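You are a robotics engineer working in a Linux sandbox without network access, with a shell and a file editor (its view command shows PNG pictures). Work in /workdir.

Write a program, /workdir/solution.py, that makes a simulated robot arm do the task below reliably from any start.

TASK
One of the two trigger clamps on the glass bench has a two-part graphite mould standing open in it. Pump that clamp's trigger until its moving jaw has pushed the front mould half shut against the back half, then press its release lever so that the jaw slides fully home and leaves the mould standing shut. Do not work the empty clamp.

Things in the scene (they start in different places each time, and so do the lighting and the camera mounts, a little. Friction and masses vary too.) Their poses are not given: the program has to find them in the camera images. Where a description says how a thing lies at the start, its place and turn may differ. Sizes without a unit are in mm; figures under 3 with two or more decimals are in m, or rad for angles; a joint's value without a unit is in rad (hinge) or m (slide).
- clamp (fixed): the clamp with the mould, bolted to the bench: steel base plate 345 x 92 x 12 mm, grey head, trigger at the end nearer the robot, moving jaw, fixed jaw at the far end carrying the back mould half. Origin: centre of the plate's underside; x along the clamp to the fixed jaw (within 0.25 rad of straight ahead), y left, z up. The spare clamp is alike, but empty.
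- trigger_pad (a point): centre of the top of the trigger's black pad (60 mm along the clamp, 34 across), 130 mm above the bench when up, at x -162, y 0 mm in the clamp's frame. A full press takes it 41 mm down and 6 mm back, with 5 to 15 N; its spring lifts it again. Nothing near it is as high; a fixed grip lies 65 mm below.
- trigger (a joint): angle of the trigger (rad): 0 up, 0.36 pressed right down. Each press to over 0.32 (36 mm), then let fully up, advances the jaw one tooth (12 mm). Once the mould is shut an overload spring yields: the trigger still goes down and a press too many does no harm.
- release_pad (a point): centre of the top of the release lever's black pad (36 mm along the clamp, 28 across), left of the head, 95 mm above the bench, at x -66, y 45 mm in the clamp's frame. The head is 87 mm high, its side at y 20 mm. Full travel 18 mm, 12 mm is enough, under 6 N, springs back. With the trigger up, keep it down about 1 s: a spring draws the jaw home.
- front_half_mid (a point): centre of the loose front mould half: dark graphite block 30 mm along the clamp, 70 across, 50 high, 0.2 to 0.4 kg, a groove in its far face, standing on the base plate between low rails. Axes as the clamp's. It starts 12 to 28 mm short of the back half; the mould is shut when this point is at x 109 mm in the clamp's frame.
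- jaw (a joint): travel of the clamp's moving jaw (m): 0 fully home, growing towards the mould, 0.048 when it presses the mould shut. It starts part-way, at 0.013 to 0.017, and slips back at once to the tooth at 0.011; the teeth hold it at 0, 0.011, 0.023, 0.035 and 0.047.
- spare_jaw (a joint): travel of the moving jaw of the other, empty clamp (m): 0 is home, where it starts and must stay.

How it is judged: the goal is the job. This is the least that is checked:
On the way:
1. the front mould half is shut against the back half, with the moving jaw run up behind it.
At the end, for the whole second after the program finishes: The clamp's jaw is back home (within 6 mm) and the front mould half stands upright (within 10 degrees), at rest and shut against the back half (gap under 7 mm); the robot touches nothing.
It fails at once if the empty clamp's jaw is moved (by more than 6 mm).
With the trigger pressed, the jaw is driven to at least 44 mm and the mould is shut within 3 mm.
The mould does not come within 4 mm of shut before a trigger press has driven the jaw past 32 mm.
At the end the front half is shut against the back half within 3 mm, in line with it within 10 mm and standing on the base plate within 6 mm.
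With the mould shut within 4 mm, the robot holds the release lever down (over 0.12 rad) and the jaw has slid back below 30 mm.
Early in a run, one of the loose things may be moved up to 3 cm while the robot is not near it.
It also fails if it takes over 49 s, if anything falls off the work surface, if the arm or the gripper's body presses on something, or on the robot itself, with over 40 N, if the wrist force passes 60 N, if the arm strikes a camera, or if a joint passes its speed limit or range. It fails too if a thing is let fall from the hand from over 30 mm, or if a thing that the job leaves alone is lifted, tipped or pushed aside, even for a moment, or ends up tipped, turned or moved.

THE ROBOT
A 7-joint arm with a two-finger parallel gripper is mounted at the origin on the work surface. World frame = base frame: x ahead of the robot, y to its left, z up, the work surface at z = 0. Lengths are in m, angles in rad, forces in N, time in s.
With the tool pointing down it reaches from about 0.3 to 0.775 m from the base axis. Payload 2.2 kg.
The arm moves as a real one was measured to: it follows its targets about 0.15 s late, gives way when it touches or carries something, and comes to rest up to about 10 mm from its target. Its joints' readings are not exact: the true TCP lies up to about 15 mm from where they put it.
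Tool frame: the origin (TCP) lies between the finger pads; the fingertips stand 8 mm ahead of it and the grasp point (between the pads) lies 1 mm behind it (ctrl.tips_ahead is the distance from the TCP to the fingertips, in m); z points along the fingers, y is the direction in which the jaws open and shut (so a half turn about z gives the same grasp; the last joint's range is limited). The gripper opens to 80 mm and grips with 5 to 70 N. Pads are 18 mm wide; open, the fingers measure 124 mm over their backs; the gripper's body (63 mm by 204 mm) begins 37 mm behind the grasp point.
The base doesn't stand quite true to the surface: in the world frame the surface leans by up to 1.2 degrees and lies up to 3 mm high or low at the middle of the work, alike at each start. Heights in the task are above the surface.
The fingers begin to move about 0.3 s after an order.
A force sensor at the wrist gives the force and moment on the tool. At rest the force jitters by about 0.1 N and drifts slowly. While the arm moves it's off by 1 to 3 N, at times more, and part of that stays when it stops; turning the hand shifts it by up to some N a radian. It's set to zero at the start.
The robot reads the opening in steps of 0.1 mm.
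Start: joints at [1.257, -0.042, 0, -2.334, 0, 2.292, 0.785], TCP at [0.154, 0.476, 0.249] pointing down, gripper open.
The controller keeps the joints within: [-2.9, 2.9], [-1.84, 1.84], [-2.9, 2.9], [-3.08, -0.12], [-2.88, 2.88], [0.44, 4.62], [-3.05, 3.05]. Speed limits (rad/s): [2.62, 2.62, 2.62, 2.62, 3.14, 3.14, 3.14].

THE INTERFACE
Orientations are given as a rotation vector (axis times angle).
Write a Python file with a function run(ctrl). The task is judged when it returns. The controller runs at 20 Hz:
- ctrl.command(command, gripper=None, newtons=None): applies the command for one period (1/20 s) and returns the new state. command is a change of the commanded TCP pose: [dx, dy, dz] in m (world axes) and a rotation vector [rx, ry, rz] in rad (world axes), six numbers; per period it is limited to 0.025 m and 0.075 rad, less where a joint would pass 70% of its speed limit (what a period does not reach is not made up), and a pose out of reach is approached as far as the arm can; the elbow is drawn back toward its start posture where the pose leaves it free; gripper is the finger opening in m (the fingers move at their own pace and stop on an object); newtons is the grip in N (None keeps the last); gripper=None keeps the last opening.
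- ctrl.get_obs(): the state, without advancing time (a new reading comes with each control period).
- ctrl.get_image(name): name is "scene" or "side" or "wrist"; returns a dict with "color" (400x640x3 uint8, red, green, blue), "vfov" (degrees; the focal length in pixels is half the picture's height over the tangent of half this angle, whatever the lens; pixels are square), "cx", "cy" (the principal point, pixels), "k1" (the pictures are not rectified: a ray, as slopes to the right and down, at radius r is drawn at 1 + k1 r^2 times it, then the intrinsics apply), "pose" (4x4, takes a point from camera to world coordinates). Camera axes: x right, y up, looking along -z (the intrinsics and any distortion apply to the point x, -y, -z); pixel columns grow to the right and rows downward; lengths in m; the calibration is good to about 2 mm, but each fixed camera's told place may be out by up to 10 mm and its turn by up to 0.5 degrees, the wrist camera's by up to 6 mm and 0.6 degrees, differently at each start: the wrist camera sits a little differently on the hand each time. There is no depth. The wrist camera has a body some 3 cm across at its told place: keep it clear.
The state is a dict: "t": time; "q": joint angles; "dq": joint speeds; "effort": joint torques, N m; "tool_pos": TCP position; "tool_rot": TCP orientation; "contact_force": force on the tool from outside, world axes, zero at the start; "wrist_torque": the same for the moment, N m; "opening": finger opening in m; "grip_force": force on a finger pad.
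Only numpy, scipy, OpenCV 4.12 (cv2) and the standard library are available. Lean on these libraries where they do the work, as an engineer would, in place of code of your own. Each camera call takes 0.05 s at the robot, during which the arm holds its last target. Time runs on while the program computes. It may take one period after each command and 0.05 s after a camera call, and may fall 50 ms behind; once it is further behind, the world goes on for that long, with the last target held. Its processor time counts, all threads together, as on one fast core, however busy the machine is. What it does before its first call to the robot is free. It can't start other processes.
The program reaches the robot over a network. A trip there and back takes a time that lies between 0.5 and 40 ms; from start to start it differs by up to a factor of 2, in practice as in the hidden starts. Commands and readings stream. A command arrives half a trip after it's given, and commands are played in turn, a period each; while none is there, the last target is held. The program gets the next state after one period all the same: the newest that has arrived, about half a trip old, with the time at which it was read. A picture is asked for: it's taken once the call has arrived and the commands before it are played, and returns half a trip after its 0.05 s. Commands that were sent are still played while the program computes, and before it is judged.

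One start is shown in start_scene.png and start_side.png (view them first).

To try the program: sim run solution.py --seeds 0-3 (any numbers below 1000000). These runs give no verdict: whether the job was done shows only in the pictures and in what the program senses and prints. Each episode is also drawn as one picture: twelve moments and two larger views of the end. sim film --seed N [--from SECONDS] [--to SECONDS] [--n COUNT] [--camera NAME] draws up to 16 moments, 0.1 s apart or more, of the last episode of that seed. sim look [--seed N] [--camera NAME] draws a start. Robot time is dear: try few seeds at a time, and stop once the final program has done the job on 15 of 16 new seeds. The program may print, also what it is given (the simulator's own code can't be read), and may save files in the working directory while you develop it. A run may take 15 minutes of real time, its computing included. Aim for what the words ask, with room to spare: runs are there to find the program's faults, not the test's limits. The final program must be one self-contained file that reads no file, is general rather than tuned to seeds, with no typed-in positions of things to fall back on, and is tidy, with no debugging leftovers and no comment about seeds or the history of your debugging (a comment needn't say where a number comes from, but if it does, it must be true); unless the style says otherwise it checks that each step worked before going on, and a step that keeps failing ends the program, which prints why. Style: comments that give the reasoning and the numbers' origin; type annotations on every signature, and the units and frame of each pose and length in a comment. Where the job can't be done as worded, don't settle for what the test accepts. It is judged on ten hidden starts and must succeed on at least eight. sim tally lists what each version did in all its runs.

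View /workdir/start_scene.png

View /workdir/start_side.png

```bash
cd /workdir; ls -la; sim --help; nproc; python3 -V
```

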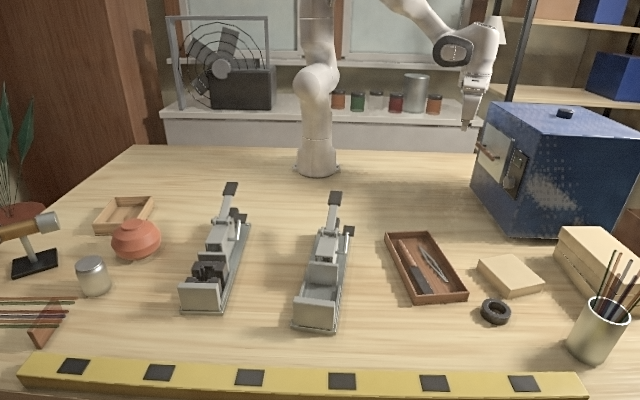

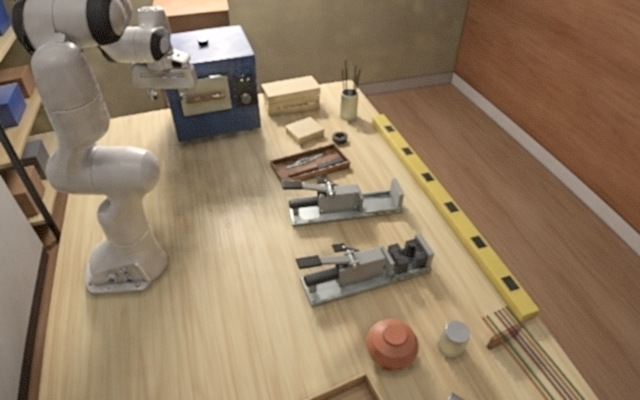

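```text
total 704
drwxr-xr-x  3 agent agent   4096 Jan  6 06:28 .
drwxr-xr-x 23 root  root    4096 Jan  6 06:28 ..
drwxr-xr-x  2 agent agent   4096 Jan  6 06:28 pics
-rw-r--r--  1 agent agent 354954 Jan  1  1970 start_scene.png
-rw-r--r--  1 agent agent 350191 Jan  1  1970 start_side.png
usage: sim [-h] {run,look,film,tally} ...

positional arguments:
  {run,look,film,tally}

options:
  -h, --help            show this help message and exit
4
Python 3.13.15
```

```bash
cd /workdir; sim run --help; sim look --help; sim film --help; for s in 1 2 3 4; do for c in scene side; do sim look --seed $s --camera $c; done; done; sim look --seed 1 --camera wrist; ls pics
```

```text
usage: sim run [-h] [--seeds SEEDS] [--film] program

positional arguments:
  program

options:
  -h, --help     show this help message and exit
  --seeds SEEDS
  --film
usage: sim look [-h] [--seed SEED] [--camera CAMERA]

options:
  -h, --help       show this help message and exit
  --seed SEED
  --camera CAMERA
usage: sim film [-h] [--seed SEED] [--from START] [--to STOP] [--n N]
                [--camera CAMERA]

options:
  -h, --help       show this help message and exit
  --seed SEED
  --from START
  --to STOP
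  --n N
  --camera CAMERA
picture: /workdir/pics/look_1.png
picture: /workdir/pics/look_2.png
picture: /workdir/pics/look_3.png
picture: /workdir/pics/look_4.png
picture: /workdir/pics/look_5.png
picture: /workdir/pics/look_6.png
picture: /workdir/pics/look_7.png
picture: /workdir/pics/look_8.png
picture: /workdir/pics/look_9.png
look_1.png
look_2.png
look_3.png
look_4.png
look_5.png
look_6.png
look_7.png
look_8.png
look_9.png
```

```bash
cd /workdir; python3 -c "
import cv2,numpy as np
im=[cv2.imread(f'pics/look_{i}.png') for i in range(1,10)]
print([i.shape for i in im])
cv2.imwrite('m.png',np.vstack([np.hstack(im[i:i+2]) for i in range(0,8,2)]))"
```

View /workdir/m.png

View /workdir/pics/look_9.png

```text
[(400, 640, 3), (400, 640, 3), (400, 640, 3), (400, 640, 3), (400, 640, 3), (400, 640, 3), (400, 640, 3), (400, 640, 3), (400, 640, 3)]
```

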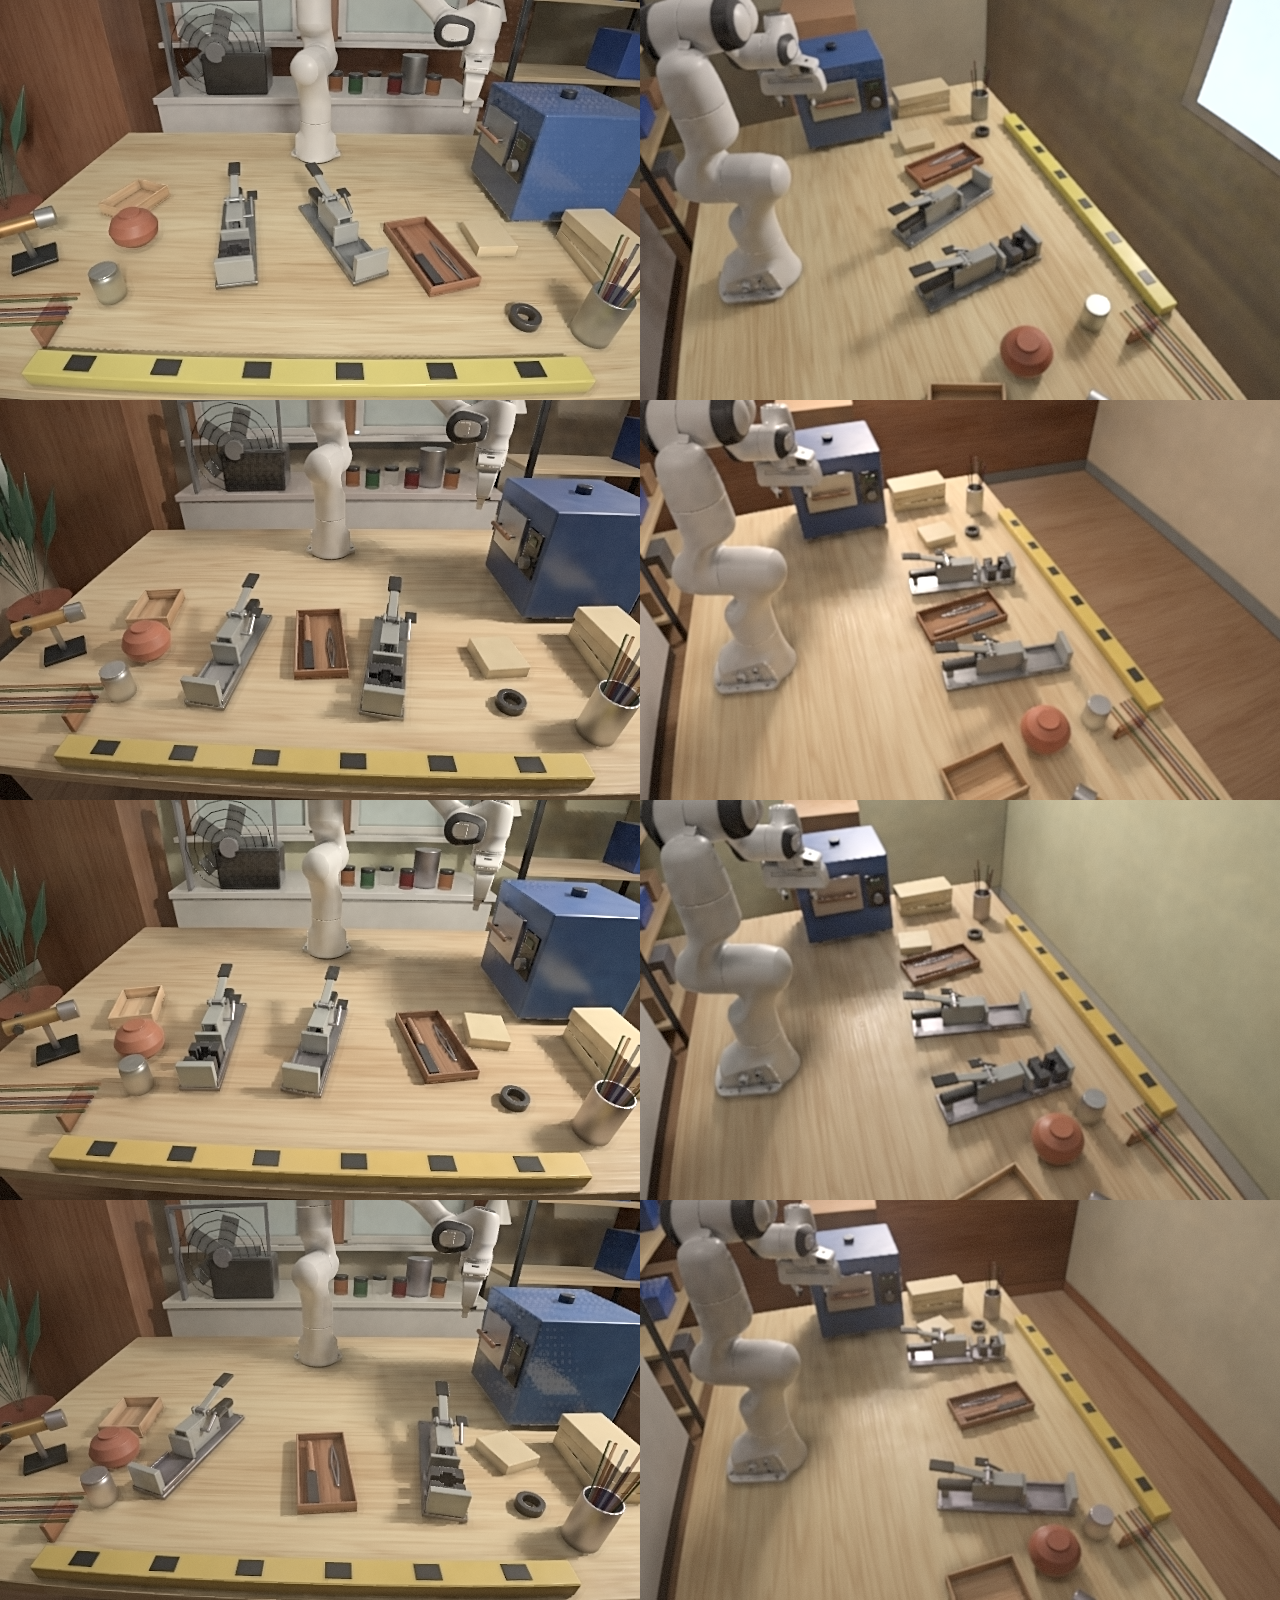

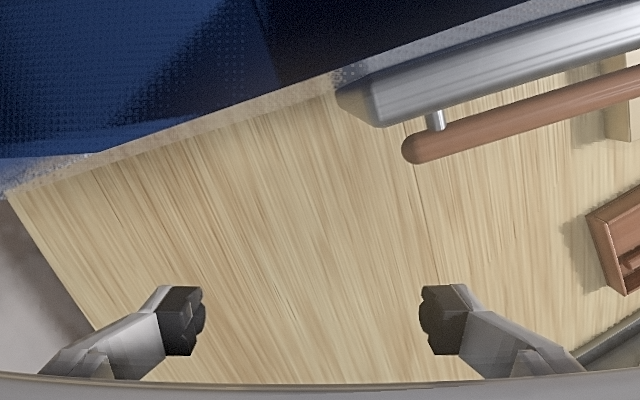

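```bash
cd /workdir; mkdir -p d; cat > g0.py <<'E'
import numpy as np, pickle, time, os
from scipy.spatial.transform import Rotation as R
def run(ctrl):
    np.set_printoptions(precision=4,suppress=True)
    o=ctrl.get_obs(); print(o, ctrl.tips_ahead, [a for a in dir(ctrl) if a[0]!='_'])
    D={}
    for n in ['scene','side','wrist']:
        im=ctrl.get_image(n); D[n]=im; print(n,{k:v for k,v in im.items() if k!='color'})
    D['o']=o
    pickle.dump(D,open('d/start.pkl','wb'))
E
sim run g0.py --seeds 1; ls d
```

```text
seed 1: ran (1.46 s)
  peaks (forces smoothed over 0.04 s; joint_speed as a share of its limit): {'wrist_N': 0.04, 'joint_speed': 0.0}
  printed:
    {'t': 0.0, 'q': array([ 1.2569, -0.0424,  0.0001, -2.3364,  0.    ,  2.2924,  0.7854]), 'dq': array([-0.0011,  0.0002,  0.0017,  0.0016,  0.001 ,  0.0007,  0.0006]), 'effort': array([  0.3131, -27.0141,   0.3011,  21.0958,   0.4696,   2.3844,
             0.0485]), 'tool_pos': array([0.1541, 0.4748, 0.2486]), 'tool_rot': array([ 2.5405,  1.8465, -0.0021]), 'contact_force': array([0., 0., 0.]), 'wrist_torque': array([ 0.004 , -0.009 ,  0.0027]), 'grip_force': 0.0, 'opening': 0.08054599999999999} 0.008 ['MotionError', 'command', 'get_image', 'get_obs', 'tips_ahead']
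    scene {'vfov': 58.63209484664179, 'cx': 318.65381919665623, 'cy': 208.2593378386022, 'k1': -0.061613561243856606, 'pose': array([[-0.01  , -0.5499,  0.8352,  1.2484],
           [ 0.9999, -0.0104,  0.0052,  0.0203],
           [ 0.0059,  0.8351,  0.55  ,  0.5677],
           [ 0.    ,  0.    ,  0.    ,  1.    ]])}
    side {'vfov': 50.73116797352963, 'cx': 314.398148039773, 'cy': 198.63849460854343, 'k1': -0.10726007625227765, 'pose': array([[ 0.9431,  0.2311, -0.239 ,  0.2417],
           [-0.3323,  0.6338, -0.6985, -0.8323],
           [-0.01  ,  0.7382,  0.6745,  0.904 ],
           [ 0.    ,  0.    ,  0.    ,  1.    ]])}
    wrist {'vfov': 68.12797089934477, 'cx': 313.20122204857904, 'cy': 198.937040122538, 'k1': -0.05580465763678167, 'pose': array([[ 0.9515,  0.2914,  0.0987,  0.1719],
           [-0.3076,  0.9025,  0.3013,  0.5396],
           [-0.0013, -0.317 ,  0.9484,  0.3333],
           [ 0.    ,  0.    ,  0.    ,  1.    ]])}
1 run
start.pkl
```

```bash
cd /workdir; cat > u.py <<'E'
import numpy as np, pickle, cv2
np.set_printoptions(precision=4,suppress=True,linewidth=150)
def K(im):
    f=200/np.tan(np.radians(im['vfov'])/2); return np.array([[f,0,im['cx']],[0,f,im['cy']],[0,0,1]])
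def ray(im,uv):
    p=cv2.undistortPoints(np.array(uv,float).reshape(-1,1,2),K(im),np.array([im['k1'],0,0,0])).reshape(-1,2)
    return np.c_[p[:,0],-p[:,1],-np.ones(len(p))]@im['pose'][:3,:3].T
def onz(im,uv,z):
    d=ray(im,uv);c=im['pose'][:3,3]; return c+d*((z-c[2])/d[:,2])[:,None]
def proj(im,P):
    q=(np.asarray(P,float).reshape(-1,3)-im['pose'][:3,3])@im['pose'][:3,:3]
    s=np.c_[q[:,0],-q[:,1]]/-q[:,2:]; s=s*(1+im['k1']*(s**2).sum(1))[:,None]
    k=K(im); return s*k[0,0]+k[:2,2]
E
python3 -c "
from u import *
D=pickle.load(open('d/start.pkl','rb'))
print(onz(D['scene'],[[234,168],[315,168]],.13),onz(D['scene'],[[236,288],[370,283]],0), onz(D['scene'],[[472,180],[505,222],[620,218]],0))
print(onz(D['side'],[[283,268],[260,205]],.13))
"
```

```text
[[ 0.3903 -0.2146  0.13  ]
 [ 0.3864  0.0044  0.13  ]] [[ 0.7043 -0.1611  0.    ]
 [ 0.6841  0.1313  0.    ]] [[0.204  0.5283 0.    ]
 [0.4464 0.5372 0.    ]
 [0.4217 0.9032 0.    ]]
[[ 0.3686 -0.2303  0.13  ]
 [ 0.3703 -0.0045  0.13  ]]
```

```bash
cd /workdir; cat > g1.py <<'E'
import numpy as np, pickle, time, os
from scipy.spatial.transform import Rotation as R
def down(yaw,pitch=0): return R.from_euler('z',yaw)*R.from_euler('y',-pitch)*R.from_euler('x',np.pi)
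class A:
    def __init__(s,c):
        s.c=c;o=c.get_obs();s.p=np.array(o['tool_pos']);s.r=R.from_rotvec(o['tool_rot']);s.o=o
    def go(s,p,r,T,g=None):
        p0,r0=s.p.copy(),s.r;w=(r*r0.inv()).as_rotvec();n=int(T*20)
        for i in range(1,n+1):
            u=i/n;u=u*u*(3-2*u)
            pn=p0+u*(np.array(p)-p0);rn=R.from_rotvec(u*w)*r0
            s.o=s.c.command(np.r_[pn-s.p,(rn*s.r.inv()).as_rotvec()],gripper=g);s.p,s.r=pn,rn
    def wait(s,T):
        for i in range(int(T*20)): s.o=s.c.command(np.zeros(6))
def run(ctrl):
    np.set_printoptions(precision=4,suppress=True)
    a=A(ctrl);L=[]
    def snap(names=('wrist',)):
        a.wait(.6);o=ctrl.get_obs()
        print(round(o['t'],2),o['tool_pos']-a.p,(R.from_rotvec(o['tool_rot'])*a.r.inv()).as_rotvec(),o['contact_force'],o['opening'],o['q'])
        L.append(dict(o=o,**{n:ctrl.get_image(n) for n in names}))
    a.go([.57,0,.45],down(0,.15),3,0.0);snap(('wrist','scene','side'))
    a.go([.52,-.19,.25],down(0.15,.15),1.5);snap()
    a.go([.56,-.18,.18],down(0.15,.3),1);snap()
    a.go([.38,-.22,.18],down(0.15,0),1.5);snap(('wrist','scene','side'))
    a.go([.46,-.16,.18],down(0.15,0),1);snap()
    a.go([.50,-.12,.18],down(1.7,0),2);snap()
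    a.go([.52,.05,.25],down(0.25,.15),2);snap()
    pickle.dump(L,open('d/v1.pkl','wb'))
E
sim run g1.py --seeds 1; python3 -c "
from u import *
L=pickle.load(open('d/v1.pkl','rb'))
for i,l in enumerate(L): cv2.imwrite(f'd/w{i}.png',cv2.resize(l['wrist']['color'][...,::-1],None,fx=2,fy=2,interpolation=cv2.INTER_CUBIC))
for k in range(3): cv2.imwrite(f'm{k}.png',np.vstack([cv2.imread(f'd/w{i}.png') for i in [[0,1],[2,3],[5,6]][k]]))
"
```

View /workdir/m0.png

View /workdir/m1.png

View /workdir/m2.png

```text
seed 1: ran (18.09 s)
  peaks (forces smoothed over 0.04 s; joint_speed as a share of its limit): {'wrist_N': 1.17, 'joint_speed': 0.41}
  printed:
    3.6 [-0.001  -0.0004 -0.0017] [-0.0146 -0.0194  0.009 ] [-0.6378  0.1766 -0.3697] 0.000412 [ 0.337  -0.0937 -0.3194 -1.9052 -0.0493  1.9852  0.8077]
    5.86 [-0.0027  0.0018 -0.0012] [-0.0045  0.0228 -0.0078] [-0.6927 -0.1608 -0.065 ] 0.000412 [-0.0678  0.055  -0.2947 -2.2502  0.1141  2.4114  0.201 ]
    7.52 [-0.0043  0.0034 -0.0006] [ 0.0043  0.0192 -0.0047] [-1.0526 -0.0532  0.0726] 0.000412 [-0.2292  0.2302 -0.0792 -2.2657  0.3642  2.7231  0.0204]
    9.67 [ 0.006   0.0004 -0.0046] [ 0.0058 -0.016   0.0069] [-0.4795  0.1822 -0.0455] 0.000412 [-0.3978 -0.0523 -0.1232 -2.5827  0.0118  2.5418  0.0979]
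    11.43 [-0.0007  0.0018 -0.0003] [ 0.0001 -0.0225  0.01  ] [-0.7496  0.0027 -0.101 ] 0.000412 [-0.3482  0.0419  0.0151 -2.4514  0.0118  2.5145  0.2828]
    14.08 [-0.001   0.0031  0.0005] [ 0.0077 -0.023  -0.0208] [ 0.3218  0.3232 -0.0134] 0.000412 [-0.3262  0.1081  0.0931 -2.3596  0.0043  2.4879 -1.1308]
    16.74 [ 0.0014  0.0016 -0.004 ] [0.011  0.0129 0.01  ] [-0.5065  0.0156  0.0447] 0.000412 [-0.0506 -0.0246  0.1422 -2.3637  0.0655  2.4744  0.5695]
seed 1 drawn, picture: /workdir/pics/film_2_1.png
1 run
```

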